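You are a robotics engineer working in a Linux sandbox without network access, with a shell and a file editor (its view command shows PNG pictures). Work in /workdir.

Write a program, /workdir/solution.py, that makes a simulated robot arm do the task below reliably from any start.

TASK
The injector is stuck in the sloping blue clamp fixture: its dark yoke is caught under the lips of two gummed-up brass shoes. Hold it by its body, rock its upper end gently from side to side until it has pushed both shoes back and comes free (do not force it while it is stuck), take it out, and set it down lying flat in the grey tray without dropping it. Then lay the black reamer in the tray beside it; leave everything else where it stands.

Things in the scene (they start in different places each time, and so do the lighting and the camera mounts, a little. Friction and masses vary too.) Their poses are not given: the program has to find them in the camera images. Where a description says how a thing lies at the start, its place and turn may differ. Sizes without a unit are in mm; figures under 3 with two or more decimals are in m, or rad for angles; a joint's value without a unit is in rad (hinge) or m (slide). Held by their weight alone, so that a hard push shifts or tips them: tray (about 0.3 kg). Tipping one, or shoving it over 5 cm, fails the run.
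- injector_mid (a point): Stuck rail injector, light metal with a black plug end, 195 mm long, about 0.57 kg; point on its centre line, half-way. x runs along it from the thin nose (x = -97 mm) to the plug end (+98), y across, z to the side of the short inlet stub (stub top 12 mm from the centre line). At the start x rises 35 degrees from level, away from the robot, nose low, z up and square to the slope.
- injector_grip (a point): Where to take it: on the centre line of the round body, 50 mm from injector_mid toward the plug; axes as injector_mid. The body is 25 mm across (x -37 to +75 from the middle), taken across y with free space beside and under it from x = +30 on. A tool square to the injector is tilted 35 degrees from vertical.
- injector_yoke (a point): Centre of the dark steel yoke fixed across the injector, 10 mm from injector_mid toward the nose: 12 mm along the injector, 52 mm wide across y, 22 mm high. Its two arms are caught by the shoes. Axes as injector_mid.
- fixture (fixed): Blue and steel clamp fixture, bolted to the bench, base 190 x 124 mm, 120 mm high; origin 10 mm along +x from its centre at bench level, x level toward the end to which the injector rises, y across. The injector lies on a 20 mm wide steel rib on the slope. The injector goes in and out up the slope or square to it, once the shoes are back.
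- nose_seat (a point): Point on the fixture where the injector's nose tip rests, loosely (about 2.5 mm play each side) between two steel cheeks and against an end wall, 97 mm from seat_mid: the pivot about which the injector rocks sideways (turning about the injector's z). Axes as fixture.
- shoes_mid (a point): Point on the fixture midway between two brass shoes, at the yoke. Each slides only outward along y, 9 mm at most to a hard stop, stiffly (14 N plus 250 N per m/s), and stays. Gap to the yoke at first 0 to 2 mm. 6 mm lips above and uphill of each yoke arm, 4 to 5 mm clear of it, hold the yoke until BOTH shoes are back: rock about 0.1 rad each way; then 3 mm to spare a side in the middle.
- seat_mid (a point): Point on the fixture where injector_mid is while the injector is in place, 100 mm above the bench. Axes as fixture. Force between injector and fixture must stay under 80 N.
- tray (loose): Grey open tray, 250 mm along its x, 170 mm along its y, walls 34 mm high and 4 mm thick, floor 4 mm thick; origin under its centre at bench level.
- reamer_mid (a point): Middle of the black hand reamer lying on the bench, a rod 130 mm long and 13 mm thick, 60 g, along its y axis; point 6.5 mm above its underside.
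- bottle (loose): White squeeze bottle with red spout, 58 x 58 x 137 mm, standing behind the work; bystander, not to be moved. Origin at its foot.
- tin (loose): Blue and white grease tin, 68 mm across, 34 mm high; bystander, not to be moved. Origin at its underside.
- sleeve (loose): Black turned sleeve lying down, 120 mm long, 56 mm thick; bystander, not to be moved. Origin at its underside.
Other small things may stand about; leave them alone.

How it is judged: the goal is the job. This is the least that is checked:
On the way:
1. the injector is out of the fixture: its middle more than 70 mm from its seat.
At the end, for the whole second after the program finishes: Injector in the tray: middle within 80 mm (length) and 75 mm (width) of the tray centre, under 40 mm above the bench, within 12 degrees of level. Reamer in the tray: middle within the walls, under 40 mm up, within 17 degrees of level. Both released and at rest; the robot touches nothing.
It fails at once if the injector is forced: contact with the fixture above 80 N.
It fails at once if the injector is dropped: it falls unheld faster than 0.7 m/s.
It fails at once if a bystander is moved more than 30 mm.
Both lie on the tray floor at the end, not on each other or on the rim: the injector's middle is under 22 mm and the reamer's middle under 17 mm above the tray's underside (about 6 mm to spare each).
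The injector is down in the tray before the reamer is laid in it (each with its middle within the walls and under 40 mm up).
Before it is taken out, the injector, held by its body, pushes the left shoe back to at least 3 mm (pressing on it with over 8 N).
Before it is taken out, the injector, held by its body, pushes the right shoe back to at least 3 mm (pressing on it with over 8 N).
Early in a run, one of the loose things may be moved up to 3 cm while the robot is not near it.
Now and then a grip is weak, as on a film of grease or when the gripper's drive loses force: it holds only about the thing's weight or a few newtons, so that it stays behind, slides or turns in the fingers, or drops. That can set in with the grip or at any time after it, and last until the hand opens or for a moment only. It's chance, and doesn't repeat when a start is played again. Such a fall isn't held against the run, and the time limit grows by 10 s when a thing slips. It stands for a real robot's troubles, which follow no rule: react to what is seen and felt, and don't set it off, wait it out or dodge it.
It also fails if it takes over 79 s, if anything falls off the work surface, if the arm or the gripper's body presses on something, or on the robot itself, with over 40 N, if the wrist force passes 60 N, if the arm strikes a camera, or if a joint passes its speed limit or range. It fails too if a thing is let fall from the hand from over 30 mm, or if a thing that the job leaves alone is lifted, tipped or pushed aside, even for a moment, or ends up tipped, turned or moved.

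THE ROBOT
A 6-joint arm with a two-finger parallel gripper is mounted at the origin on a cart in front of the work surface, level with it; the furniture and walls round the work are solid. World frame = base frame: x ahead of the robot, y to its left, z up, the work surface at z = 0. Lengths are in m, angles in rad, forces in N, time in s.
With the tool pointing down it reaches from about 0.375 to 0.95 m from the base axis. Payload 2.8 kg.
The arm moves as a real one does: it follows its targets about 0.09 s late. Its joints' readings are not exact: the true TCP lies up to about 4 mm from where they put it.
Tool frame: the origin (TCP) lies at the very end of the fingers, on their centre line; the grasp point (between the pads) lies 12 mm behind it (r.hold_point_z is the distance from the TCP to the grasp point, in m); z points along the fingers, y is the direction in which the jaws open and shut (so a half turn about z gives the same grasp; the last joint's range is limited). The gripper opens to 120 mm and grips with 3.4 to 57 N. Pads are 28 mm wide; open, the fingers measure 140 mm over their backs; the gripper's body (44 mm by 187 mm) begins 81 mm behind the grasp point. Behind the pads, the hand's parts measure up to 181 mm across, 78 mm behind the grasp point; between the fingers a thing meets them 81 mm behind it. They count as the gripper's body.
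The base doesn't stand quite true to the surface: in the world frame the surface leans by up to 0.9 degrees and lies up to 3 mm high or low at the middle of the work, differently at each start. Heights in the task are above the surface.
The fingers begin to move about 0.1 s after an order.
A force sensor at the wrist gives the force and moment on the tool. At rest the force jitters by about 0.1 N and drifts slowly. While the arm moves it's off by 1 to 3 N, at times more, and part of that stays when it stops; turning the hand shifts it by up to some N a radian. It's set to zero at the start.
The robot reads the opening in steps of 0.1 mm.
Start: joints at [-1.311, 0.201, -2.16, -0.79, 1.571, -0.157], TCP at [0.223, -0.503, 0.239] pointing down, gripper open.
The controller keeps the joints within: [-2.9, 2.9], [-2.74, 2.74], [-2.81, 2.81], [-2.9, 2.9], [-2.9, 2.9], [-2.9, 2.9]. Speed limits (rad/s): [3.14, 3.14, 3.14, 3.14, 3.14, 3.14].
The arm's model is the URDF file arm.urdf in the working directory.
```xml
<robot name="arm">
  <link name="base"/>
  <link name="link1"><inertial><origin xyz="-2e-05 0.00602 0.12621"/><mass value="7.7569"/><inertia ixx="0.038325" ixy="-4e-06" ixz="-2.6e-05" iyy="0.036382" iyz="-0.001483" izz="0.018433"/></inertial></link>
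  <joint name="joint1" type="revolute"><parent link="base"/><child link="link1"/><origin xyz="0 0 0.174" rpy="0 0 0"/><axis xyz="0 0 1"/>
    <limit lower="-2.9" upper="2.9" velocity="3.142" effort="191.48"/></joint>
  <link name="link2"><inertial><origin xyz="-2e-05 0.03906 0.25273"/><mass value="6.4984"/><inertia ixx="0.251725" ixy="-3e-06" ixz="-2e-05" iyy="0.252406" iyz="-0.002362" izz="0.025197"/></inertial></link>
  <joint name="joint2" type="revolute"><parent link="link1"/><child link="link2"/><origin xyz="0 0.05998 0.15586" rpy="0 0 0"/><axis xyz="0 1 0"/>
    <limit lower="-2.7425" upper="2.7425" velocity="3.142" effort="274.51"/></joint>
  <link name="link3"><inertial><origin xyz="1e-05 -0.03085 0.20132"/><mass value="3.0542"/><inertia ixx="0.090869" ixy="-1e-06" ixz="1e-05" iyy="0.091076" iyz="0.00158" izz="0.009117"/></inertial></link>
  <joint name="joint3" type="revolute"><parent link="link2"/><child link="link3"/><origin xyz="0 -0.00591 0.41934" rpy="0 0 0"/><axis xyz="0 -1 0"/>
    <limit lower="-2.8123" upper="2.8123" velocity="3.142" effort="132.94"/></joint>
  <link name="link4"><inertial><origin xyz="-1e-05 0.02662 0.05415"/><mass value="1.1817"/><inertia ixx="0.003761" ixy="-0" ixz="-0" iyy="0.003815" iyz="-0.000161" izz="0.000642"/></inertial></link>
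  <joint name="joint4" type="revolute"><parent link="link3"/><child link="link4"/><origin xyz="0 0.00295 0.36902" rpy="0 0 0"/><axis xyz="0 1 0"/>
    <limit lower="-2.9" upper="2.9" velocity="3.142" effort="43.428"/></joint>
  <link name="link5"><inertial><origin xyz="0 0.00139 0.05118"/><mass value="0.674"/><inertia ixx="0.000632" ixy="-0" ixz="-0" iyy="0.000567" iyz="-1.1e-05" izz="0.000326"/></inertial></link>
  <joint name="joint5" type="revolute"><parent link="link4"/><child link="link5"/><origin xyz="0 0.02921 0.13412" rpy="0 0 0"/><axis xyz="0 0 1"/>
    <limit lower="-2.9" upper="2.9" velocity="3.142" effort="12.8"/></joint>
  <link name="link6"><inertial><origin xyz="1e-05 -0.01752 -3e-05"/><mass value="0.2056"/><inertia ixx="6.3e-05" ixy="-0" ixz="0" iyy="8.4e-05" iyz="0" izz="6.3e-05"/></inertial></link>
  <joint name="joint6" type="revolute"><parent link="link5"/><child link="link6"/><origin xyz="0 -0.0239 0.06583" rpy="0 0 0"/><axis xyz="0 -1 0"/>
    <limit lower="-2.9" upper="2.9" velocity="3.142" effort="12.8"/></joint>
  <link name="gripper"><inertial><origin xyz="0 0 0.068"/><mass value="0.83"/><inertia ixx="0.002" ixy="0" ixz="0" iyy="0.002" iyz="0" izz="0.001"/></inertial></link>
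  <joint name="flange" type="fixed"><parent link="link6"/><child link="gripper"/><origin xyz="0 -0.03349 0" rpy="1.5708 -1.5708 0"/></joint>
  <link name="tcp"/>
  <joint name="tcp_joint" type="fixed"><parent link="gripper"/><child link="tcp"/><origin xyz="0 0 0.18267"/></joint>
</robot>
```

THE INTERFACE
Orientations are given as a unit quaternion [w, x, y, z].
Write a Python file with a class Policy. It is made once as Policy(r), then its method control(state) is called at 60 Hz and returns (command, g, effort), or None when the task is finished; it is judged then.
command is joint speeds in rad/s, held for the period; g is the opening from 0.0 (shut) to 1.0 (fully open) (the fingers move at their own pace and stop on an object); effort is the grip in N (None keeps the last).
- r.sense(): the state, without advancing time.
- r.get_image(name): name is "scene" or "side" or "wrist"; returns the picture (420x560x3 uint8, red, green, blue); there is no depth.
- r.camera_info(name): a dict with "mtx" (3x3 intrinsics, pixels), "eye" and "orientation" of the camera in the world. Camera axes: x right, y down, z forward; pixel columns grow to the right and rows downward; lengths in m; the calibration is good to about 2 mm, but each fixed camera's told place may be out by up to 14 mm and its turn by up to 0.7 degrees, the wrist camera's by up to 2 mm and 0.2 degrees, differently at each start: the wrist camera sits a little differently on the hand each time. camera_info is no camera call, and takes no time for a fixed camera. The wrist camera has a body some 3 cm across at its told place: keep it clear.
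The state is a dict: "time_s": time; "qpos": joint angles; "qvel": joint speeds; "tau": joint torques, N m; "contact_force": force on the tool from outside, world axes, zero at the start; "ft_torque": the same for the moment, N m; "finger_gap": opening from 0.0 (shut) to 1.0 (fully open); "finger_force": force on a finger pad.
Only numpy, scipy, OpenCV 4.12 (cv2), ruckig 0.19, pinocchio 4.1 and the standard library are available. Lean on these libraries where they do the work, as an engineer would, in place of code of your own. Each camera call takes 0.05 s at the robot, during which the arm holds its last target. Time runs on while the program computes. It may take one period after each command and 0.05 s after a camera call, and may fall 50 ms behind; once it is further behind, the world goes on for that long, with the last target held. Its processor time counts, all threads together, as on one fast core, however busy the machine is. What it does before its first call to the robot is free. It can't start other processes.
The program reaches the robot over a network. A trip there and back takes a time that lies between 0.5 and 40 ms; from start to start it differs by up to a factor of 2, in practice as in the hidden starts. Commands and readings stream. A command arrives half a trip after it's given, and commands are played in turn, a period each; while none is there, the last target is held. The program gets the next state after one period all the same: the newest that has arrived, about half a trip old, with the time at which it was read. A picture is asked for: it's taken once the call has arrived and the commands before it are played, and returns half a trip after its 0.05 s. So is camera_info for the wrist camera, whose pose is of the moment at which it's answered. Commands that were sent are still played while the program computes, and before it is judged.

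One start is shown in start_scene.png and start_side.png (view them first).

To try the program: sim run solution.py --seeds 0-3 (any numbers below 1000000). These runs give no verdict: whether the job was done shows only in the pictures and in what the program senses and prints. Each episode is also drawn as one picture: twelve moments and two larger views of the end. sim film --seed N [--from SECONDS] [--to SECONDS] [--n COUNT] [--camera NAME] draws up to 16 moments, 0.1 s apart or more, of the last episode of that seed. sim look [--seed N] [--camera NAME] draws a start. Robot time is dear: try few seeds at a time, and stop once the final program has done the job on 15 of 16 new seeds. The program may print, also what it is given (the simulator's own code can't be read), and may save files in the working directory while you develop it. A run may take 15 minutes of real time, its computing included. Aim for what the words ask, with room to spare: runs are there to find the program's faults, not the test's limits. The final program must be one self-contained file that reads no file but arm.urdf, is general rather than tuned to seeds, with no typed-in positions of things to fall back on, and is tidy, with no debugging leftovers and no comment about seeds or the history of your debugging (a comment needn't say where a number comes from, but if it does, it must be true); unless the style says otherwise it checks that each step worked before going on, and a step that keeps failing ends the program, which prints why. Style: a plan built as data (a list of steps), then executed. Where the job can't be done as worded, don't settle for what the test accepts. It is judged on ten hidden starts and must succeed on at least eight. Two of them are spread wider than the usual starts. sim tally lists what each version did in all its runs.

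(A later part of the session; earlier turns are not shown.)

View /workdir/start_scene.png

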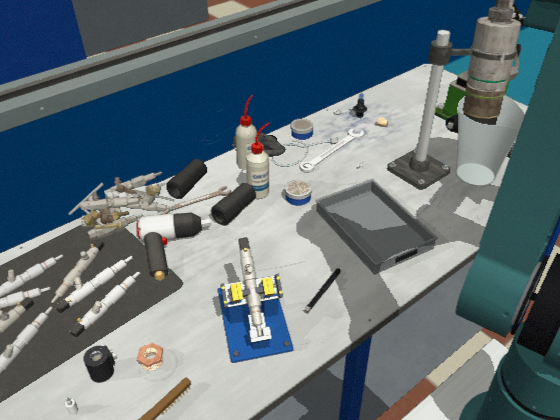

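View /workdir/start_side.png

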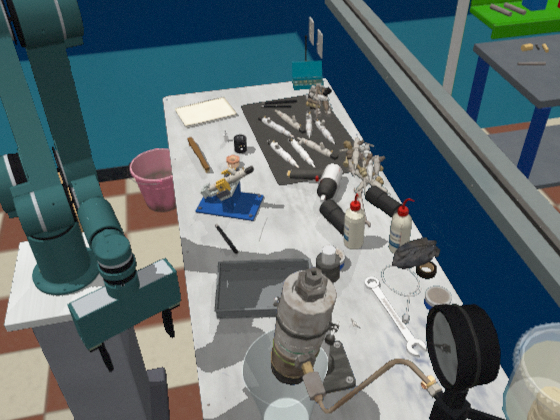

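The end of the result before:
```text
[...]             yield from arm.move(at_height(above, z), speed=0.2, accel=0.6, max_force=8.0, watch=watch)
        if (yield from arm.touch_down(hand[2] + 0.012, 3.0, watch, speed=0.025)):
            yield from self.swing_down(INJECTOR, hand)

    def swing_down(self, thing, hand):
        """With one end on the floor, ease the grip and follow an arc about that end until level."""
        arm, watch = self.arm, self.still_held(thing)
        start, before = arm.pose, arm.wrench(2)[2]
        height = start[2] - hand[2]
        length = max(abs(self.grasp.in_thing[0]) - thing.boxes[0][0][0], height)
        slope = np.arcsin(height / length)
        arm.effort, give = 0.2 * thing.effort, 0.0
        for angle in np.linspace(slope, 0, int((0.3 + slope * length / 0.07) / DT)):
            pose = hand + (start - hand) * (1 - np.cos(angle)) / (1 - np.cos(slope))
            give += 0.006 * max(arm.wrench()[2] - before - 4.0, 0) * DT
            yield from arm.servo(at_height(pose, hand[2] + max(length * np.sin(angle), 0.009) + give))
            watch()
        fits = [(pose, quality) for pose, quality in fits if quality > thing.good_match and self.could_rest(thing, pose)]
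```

```bash
cd /workdir; PYTHONPATH=dev python3 - <<'E'
from ed import *
rep('''        held, before = self.still_held(INJECTOR), self.overhang(True)

        def watch():
            held()
            if self.overhang(True) < before - 0.022 and self.arm.pose[2] > 0.07:''','''        held, before = self.still_held(INJECTOR), self.overhang(True)
        recent = deque([before], maxlen=7)

        def watch():
            held()
            recent.append(self.overhang(True))
            if max(recent) < before - 0.021 and self.arm.pose[2] > 0.07:''')
rep("elif overhang < expected - 0.011:","elif overhang < expected - 0.014:")
rep('''        fits = [(pose, quality) for pose, quality in fits if quality > thing.good_match and self.could_rest(thing, pose)]
''','''        fits = [(pose, score) for pose, score in fits if score > thing.good_match and self.could_rest(thing, pose)]
''')
rep("def choose(self, options, obstacles):","def choose(self, options, obstacles, usable=lambda result: True):")
rep("obstacles=obstacles):\n                return result","obstacles=obstacles) and usable(result):\n                return result")
rep('''            options.append((cost, hand, to_world(hand, hand_points(grasp.opening)), grasp))
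        return self.choose(options, self.obstacles(thing))
''','''            options.append((cost, hand, to_world(hand, hand_points(grasp.opening)), grasp))
        return self.choose(options, self.obstacles(thing), self.reaches_tray)

    def reaches_tray(self, grasp):
        """Whether a thing held in this grasp can be laid lengthwise on either side of the tray."""
        sides = to_world(self.tray, [(0, -0.035, 0.012), (0, 0.035, 0.012)])
        return any(self.arm.can_reach(*(hand_at(pose_of(side, yaw), grasp.in_thing) for side in sides))
                   for yaw in (self.tray[3], self.tray[3] + np.pi))
''')
rep('''    def loose_grasp(self, thing, pose):
''','''    def loose_grasp(self, thing, pose):
        """A grasp on a thing that lies loose, moved along it or leant over where things are in the way."""
''')
rep('''    def survey(self):
''','''    def survey(self):
        """Rough places of the fixture, the tray, the reamer and the bottles."""
''')
rep('''    def grip(self, thing):
''','''    def grip(self, thing):
        """Take a thing from the fixture's seat, or from where it lies, feeling for the surface under it."""
''')
rep('''Step = namedtuple("Step", "name action args retry_from after_loss")
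''','''# A step that fails resumes the plan at retry_from (itself if None), or at after_loss if the grip was lost.
Step = namedtuple("Step", "name action args retry_from after_loss")
''')
rep('''Thing = namedtuple(''','''# grip_spots: places along x, the preferred one first.  turn_range: yaws that look different.
Thing = namedtuple(''')
save()
E
awk 'length>120' solution.py; sim run solution.py --seeds 1000-1007; python3 dev/ends.py $(seq 1000 1007)
```

View /workdir/m.png

```text
seed 1000: ran (48.81 s, 0.73 s of it while the program computed)
  peaks (forces smoothed over 0.04 s; joint_speed as a share of its limit): {'wrist_N': 16.69, 'joint_speed': 0.54}
  printed:
    Done: the injector and the reamer lie in the tray.
seed 1001: ran (48.57 s, 0.78 s of it while the program computed)
  peaks (forces smoothed over 0.04 s; joint_speed as a share of its limit): {'wrist_N': 17.43, 'joint_speed': 0.55}
  printed:
    Done: the injector and the reamer lie in the tray.
seed 1002: ran (48.02 s, 0.84 s of it while the program computed)
  peaks (forces smoothed over 0.04 s; joint_speed as a share of its limit): {'wrist_N': 17.83, 'joint_speed': 0.53}
  printed:
    Done: the injector and the reamer lie in the tray.
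seed 1003: ran (49.73 s, 0.78 s of it while the program computed)
  peaks (forces smoothed over 0.04 s; joint_speed as a share of its limit): {'wrist_N': 17.62, 'joint_speed': 0.55}
  printed:
    Done: the injector and the reamer lie in the tray.
seed 1004: ran (48.65 s, 0.88 s of it while the program computed)
  peaks (forces smoothed over 0.04 s; joint_speed as a share of its limit): {'wrist_N': 19.8, 'joint_speed': 0.54}
  printed:
    Done: the injector and the reamer lie in the tray.
seed 1005: ran (49.38 s, 0.73 s of it while the program computed)
  peaks (forces smoothed over 0.04 s; joint_speed as a share of its limit): {'wrist_N': 17.84, 'joint_speed': 0.54}
  printed:
    Done: the injector and the reamer lie in the tray.
seed 1006: ran (48.04 s, 0.84 s of it while the program computed)
  peaks (forces smoothed over 0.04 s; joint_speed as a share of its limit): {'wrist_N': 20.43, 'joint_speed': 0.54}
  printed:
    Done: the injector and the reamer lie in the tray.
seed 1007: ran (58.33 s, 0.95 s of it while the program computed)
  peaks (forces smoothed over 0.04 s; joint_speed as a share of its limit): {'wrist_N': 17.51, 'joint_speed': 0.55}
  printed:
    38.4 s, grip the reamer: the grip is weak
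    41.7 s, check the reamer: the reamer is not in the tray
    Done: the injector and the reamer lie in the tray.
seed 1000 drawn, picture: /workdir/pics/film_27_1000.png
seed 1001 drawn, picture: /workdir/pics/film_27_1001.png
seed 1002 drawn, picture: /workdir/pics/film_27_1002.png
seed 1003 drawn, picture: /workdir/pics/film_27_1003.png
seed 1004 drawn, picture: /workdir/pics/film_27_1004.png
seed 1005 drawn, picture: /workdir/pics/film_27_1005.png
seed 1006 drawn, picture: /workdir/pics/film_27_1006.png
seed 1007 drawn, picture: /workdir/pics/film_27_1007.png
8 run
```

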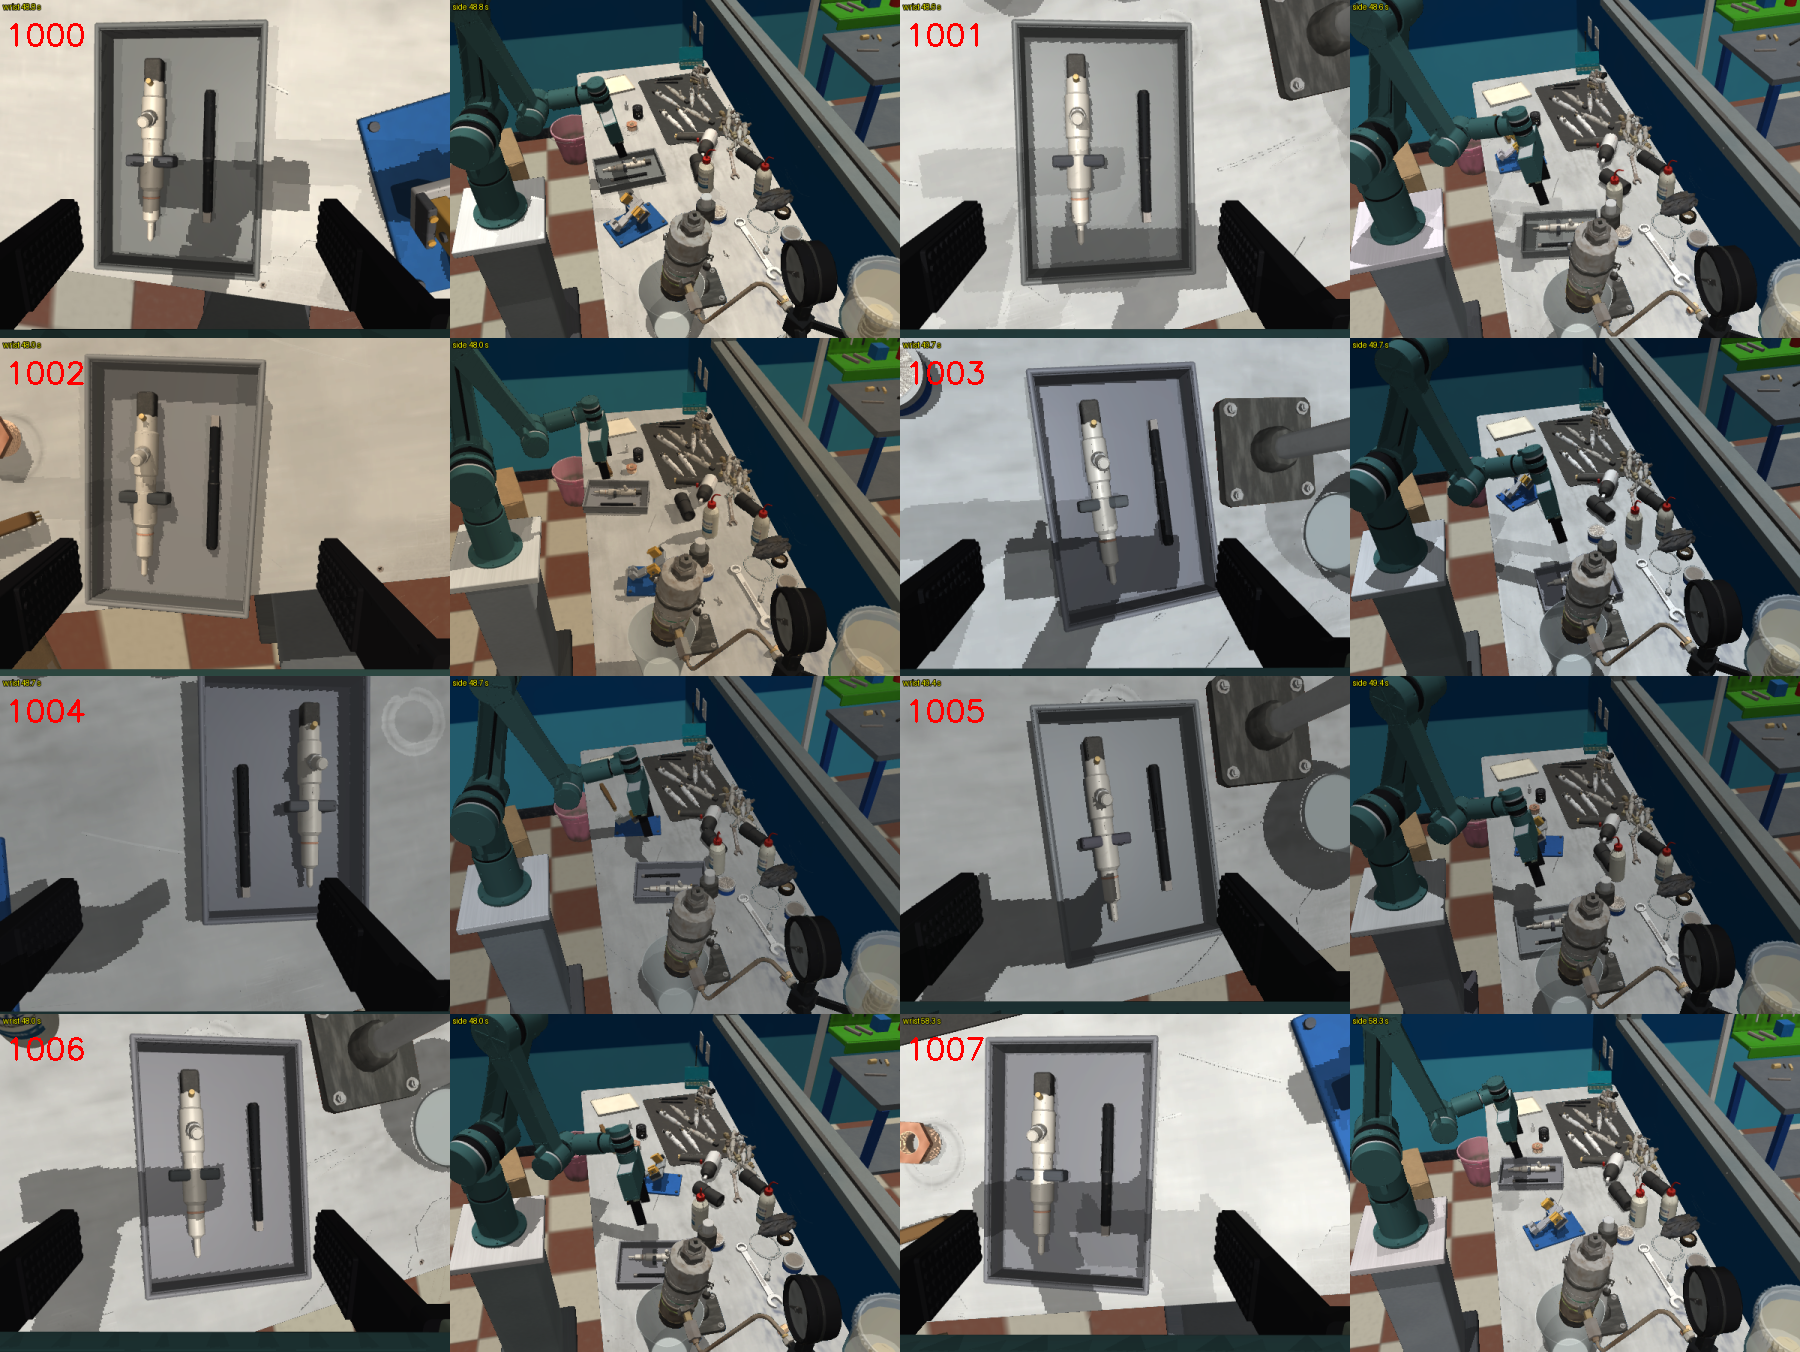

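```bash
cd /workdir; sim run solution.py --seeds 2000-2007 | grep -v drawn; python3 dev/ends.py $(seq 2000 2007)
```

View /workdir/m.png

```text
seed 2000: ran (48.3 s, 1.18 s of it while the program computed)
  peaks (forces smoothed over 0.04 s; joint_speed as a share of its limit): {'wrist_N': 18.24, 'joint_speed': 0.54}
  printed:
    Done: the injector and the reamer lie in the tray.
seed 2001: ran (47.65 s, 0.81 s of it while the program computed)
  peaks (forces smoothed over 0.04 s; joint_speed as a share of its limit): {'wrist_N': 18.69, 'joint_speed': 0.53}
  printed:
    Done: the injector and the reamer lie in the tray.
seed 2002: ran (48.12 s, 0.97 s of it while the program computed)
  peaks (forces smoothed over 0.04 s; joint_speed as a share of its limit): {'wrist_N': 18.14, 'joint_speed': 0.54}
  printed:
    Done: the injector and the reamer lie in the tray.
seed 2003: ran (46.28 s, 0.78 s of it while the program computed)
  peaks (forces smoothed over 0.04 s; joint_speed as a share of its limit): {'wrist_N': 18.13, 'joint_speed': 0.53}
  printed:
    Done: the injector and the reamer lie in the tray.
seed 2004: ran (47.49 s, 0.91 s of it while the program computed)
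  peaks (forces smoothed over 0.04 s; joint_speed as a share of its limit): {'wrist_N': 17.03, 'joint_speed': 0.54}
  printed:
    Done: the injector and the reamer lie in the tray.
seed 2005: ran (47.91 s, 0.87 s of it while the program computed)
  peaks (forces smoothed over 0.04 s; joint_speed as a share of its limit): {'wrist_N': 16.12, 'joint_speed': 0.54}
  printed:
    Done: the injector and the reamer lie in the tray.
seed 2006: ran (47.61 s, 0.89 s of it while the program computed)
  peaks (forces smoothed over 0.04 s; joint_speed as a share of its limit): {'wrist_N': 19.11, 'joint_speed': 0.54}
  printed:
    Done: the injector and the reamer lie in the tray.
seed 2007: ran (48.85 s, 0.81 s of it while the program computed)
  peaks (forces smoothed over 0.04 s; joint_speed as a share of its limit): {'wrist_N': 16.88, 'joint_speed': 0.54}
  printed:
    Done: the injector and the reamer lie in the tray.
8 run
```

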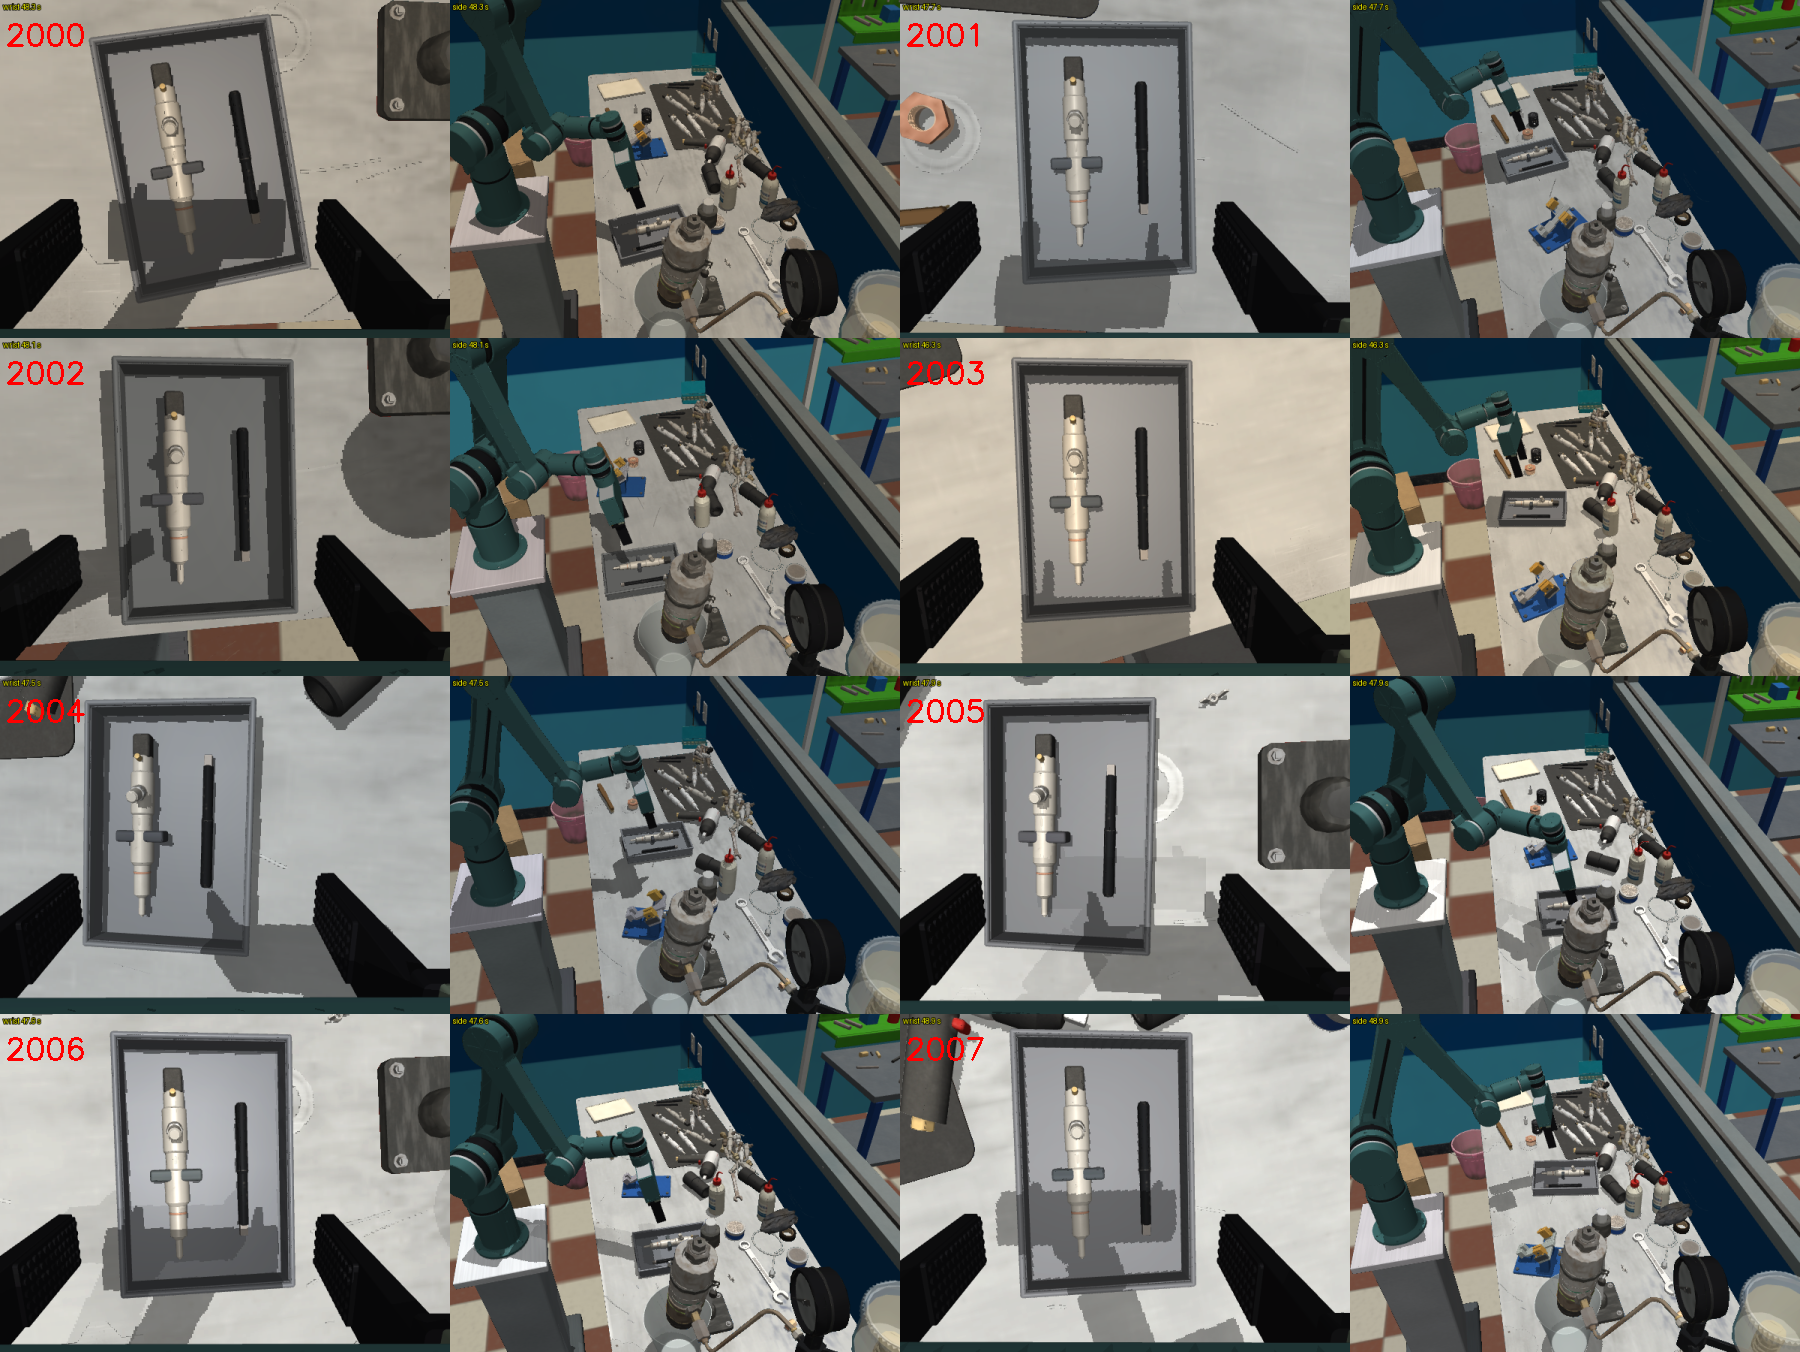

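```bash
cd /workdir; sim film --seed 2003 --from 41 --to 46.2 --n 8 --camera side; cp $(ls -t pics/*.png | head -1) m.png; sim tally | tail -30; grep -n -i "seed\|debug\|open(\|pickle" solution.py; grep -c "" solution.py; grep -n "print(" solution.py
```

View /workdir/m.png

```text
picture: /workdir/pics/part_0_2003.png
versions 1-3: 4 runs
version 4, dev/run.py: 2 runs, on seeds 4,17; peak wrist force 20 N, highest fall 0 mm, largest shift of a thing to be left alone 1 mm
version 5, dev/fB.py: 1 runs, on seeds 9; peak wrist force 19 N, highest fall 0 mm, largest shift of a thing to be left alone 0 mm
version 6, dev/fA.py: 1 runs, on seeds 2; peak wrist force 29 N, highest fall 0 mm, largest shift of a thing to be left alone 15 mm
version 7, dev/fB.py: 1 runs, on seeds 11; peak wrist force 18 N, highest fall 0 mm, largest shift of a thing to be left alone 1 mm
version 8, dev/fA.py: 1 runs, on seeds 2; peak wrist force 20 N, highest fall 0 mm, largest shift of a thing to be left alone 0 mm
version 9, dev/fC.py: 1 runs, on seeds 20; peak wrist force 17 N, highest fall 38 mm, largest shift of a thing to be left alone 0 mm
version 10, dev/fA.py: 1 runs, on seeds 2; peak wrist force 18 N, highest fall 150 mm, largest shift of a thing to be left alone 0 mm
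version 11, dev/fB.py: 1 runs, on seeds 11; peak wrist force 18 N, highest fall 32 mm, largest shift of a thing to be left alone 1 mm
version 12, dev/run.py: 4 runs, on seeds 0,3,14,23; peak wrist force 19 N, highest fall 0 mm, largest shift of a thing to be left alone 0 mm
version 13, dev/fA.py: 1 runs, on seeds 15; peak wrist force 23 N, highest fall 70 mm, largest shift of a thing to be left alone 0 mm
version 14, dev/fB.py: 1 runs, on seeds 8; peak wrist force 18 N, highest fall 111 mm, largest shift of a thing to be left alone 0 mm
version 15, solution.py as it stands: 16 runs, on seeds 1000-1007,2000-2007; peak wrist force 20 N, highest fall 0 mm, largest shift of a thing to be left alone 0 mm
1022
576:                print(f"{self.arm.state['time_s']:.1f} s, {step.name}: {failure}")
578:                    print(f"Stopping: '{step.name}' keeps failing.")
582:        print("Done: the injector and the reamer lie in the tray.")
```

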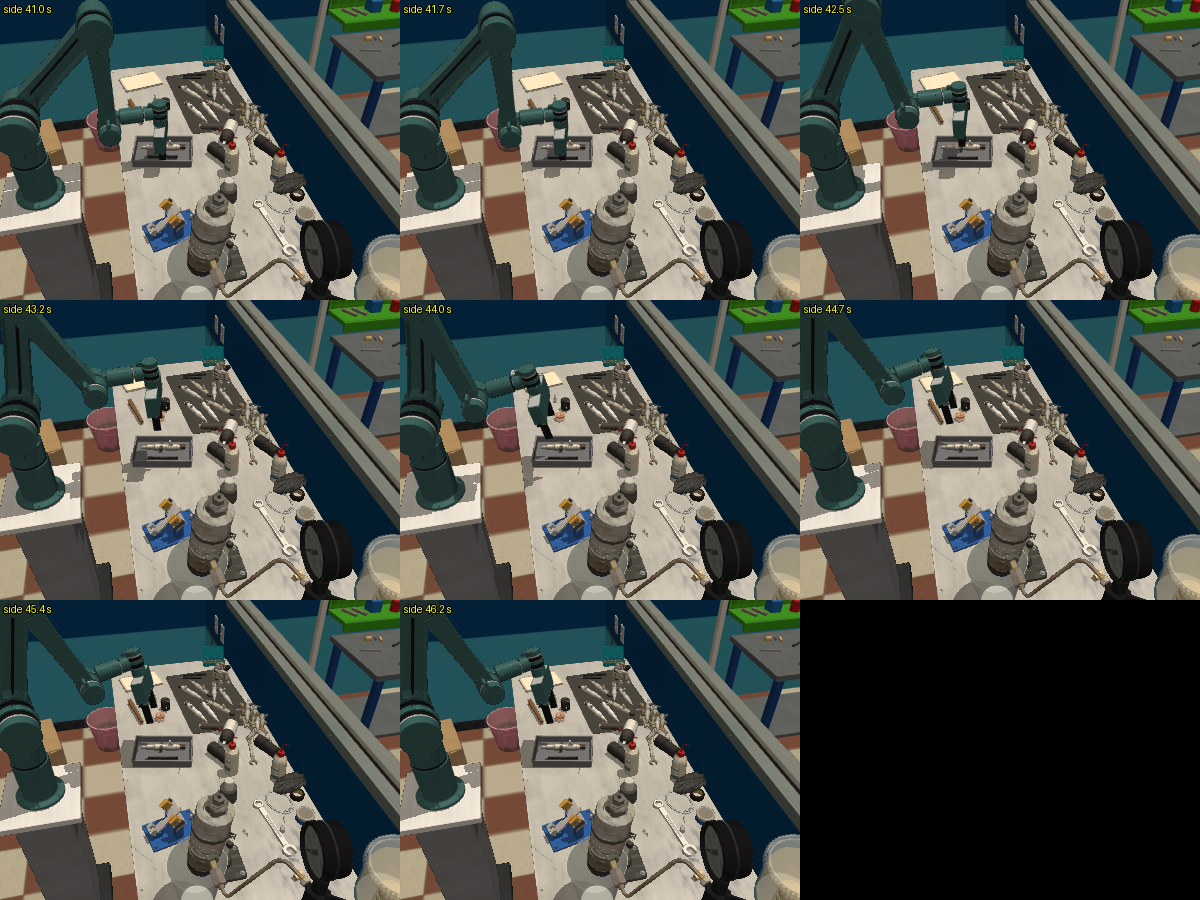

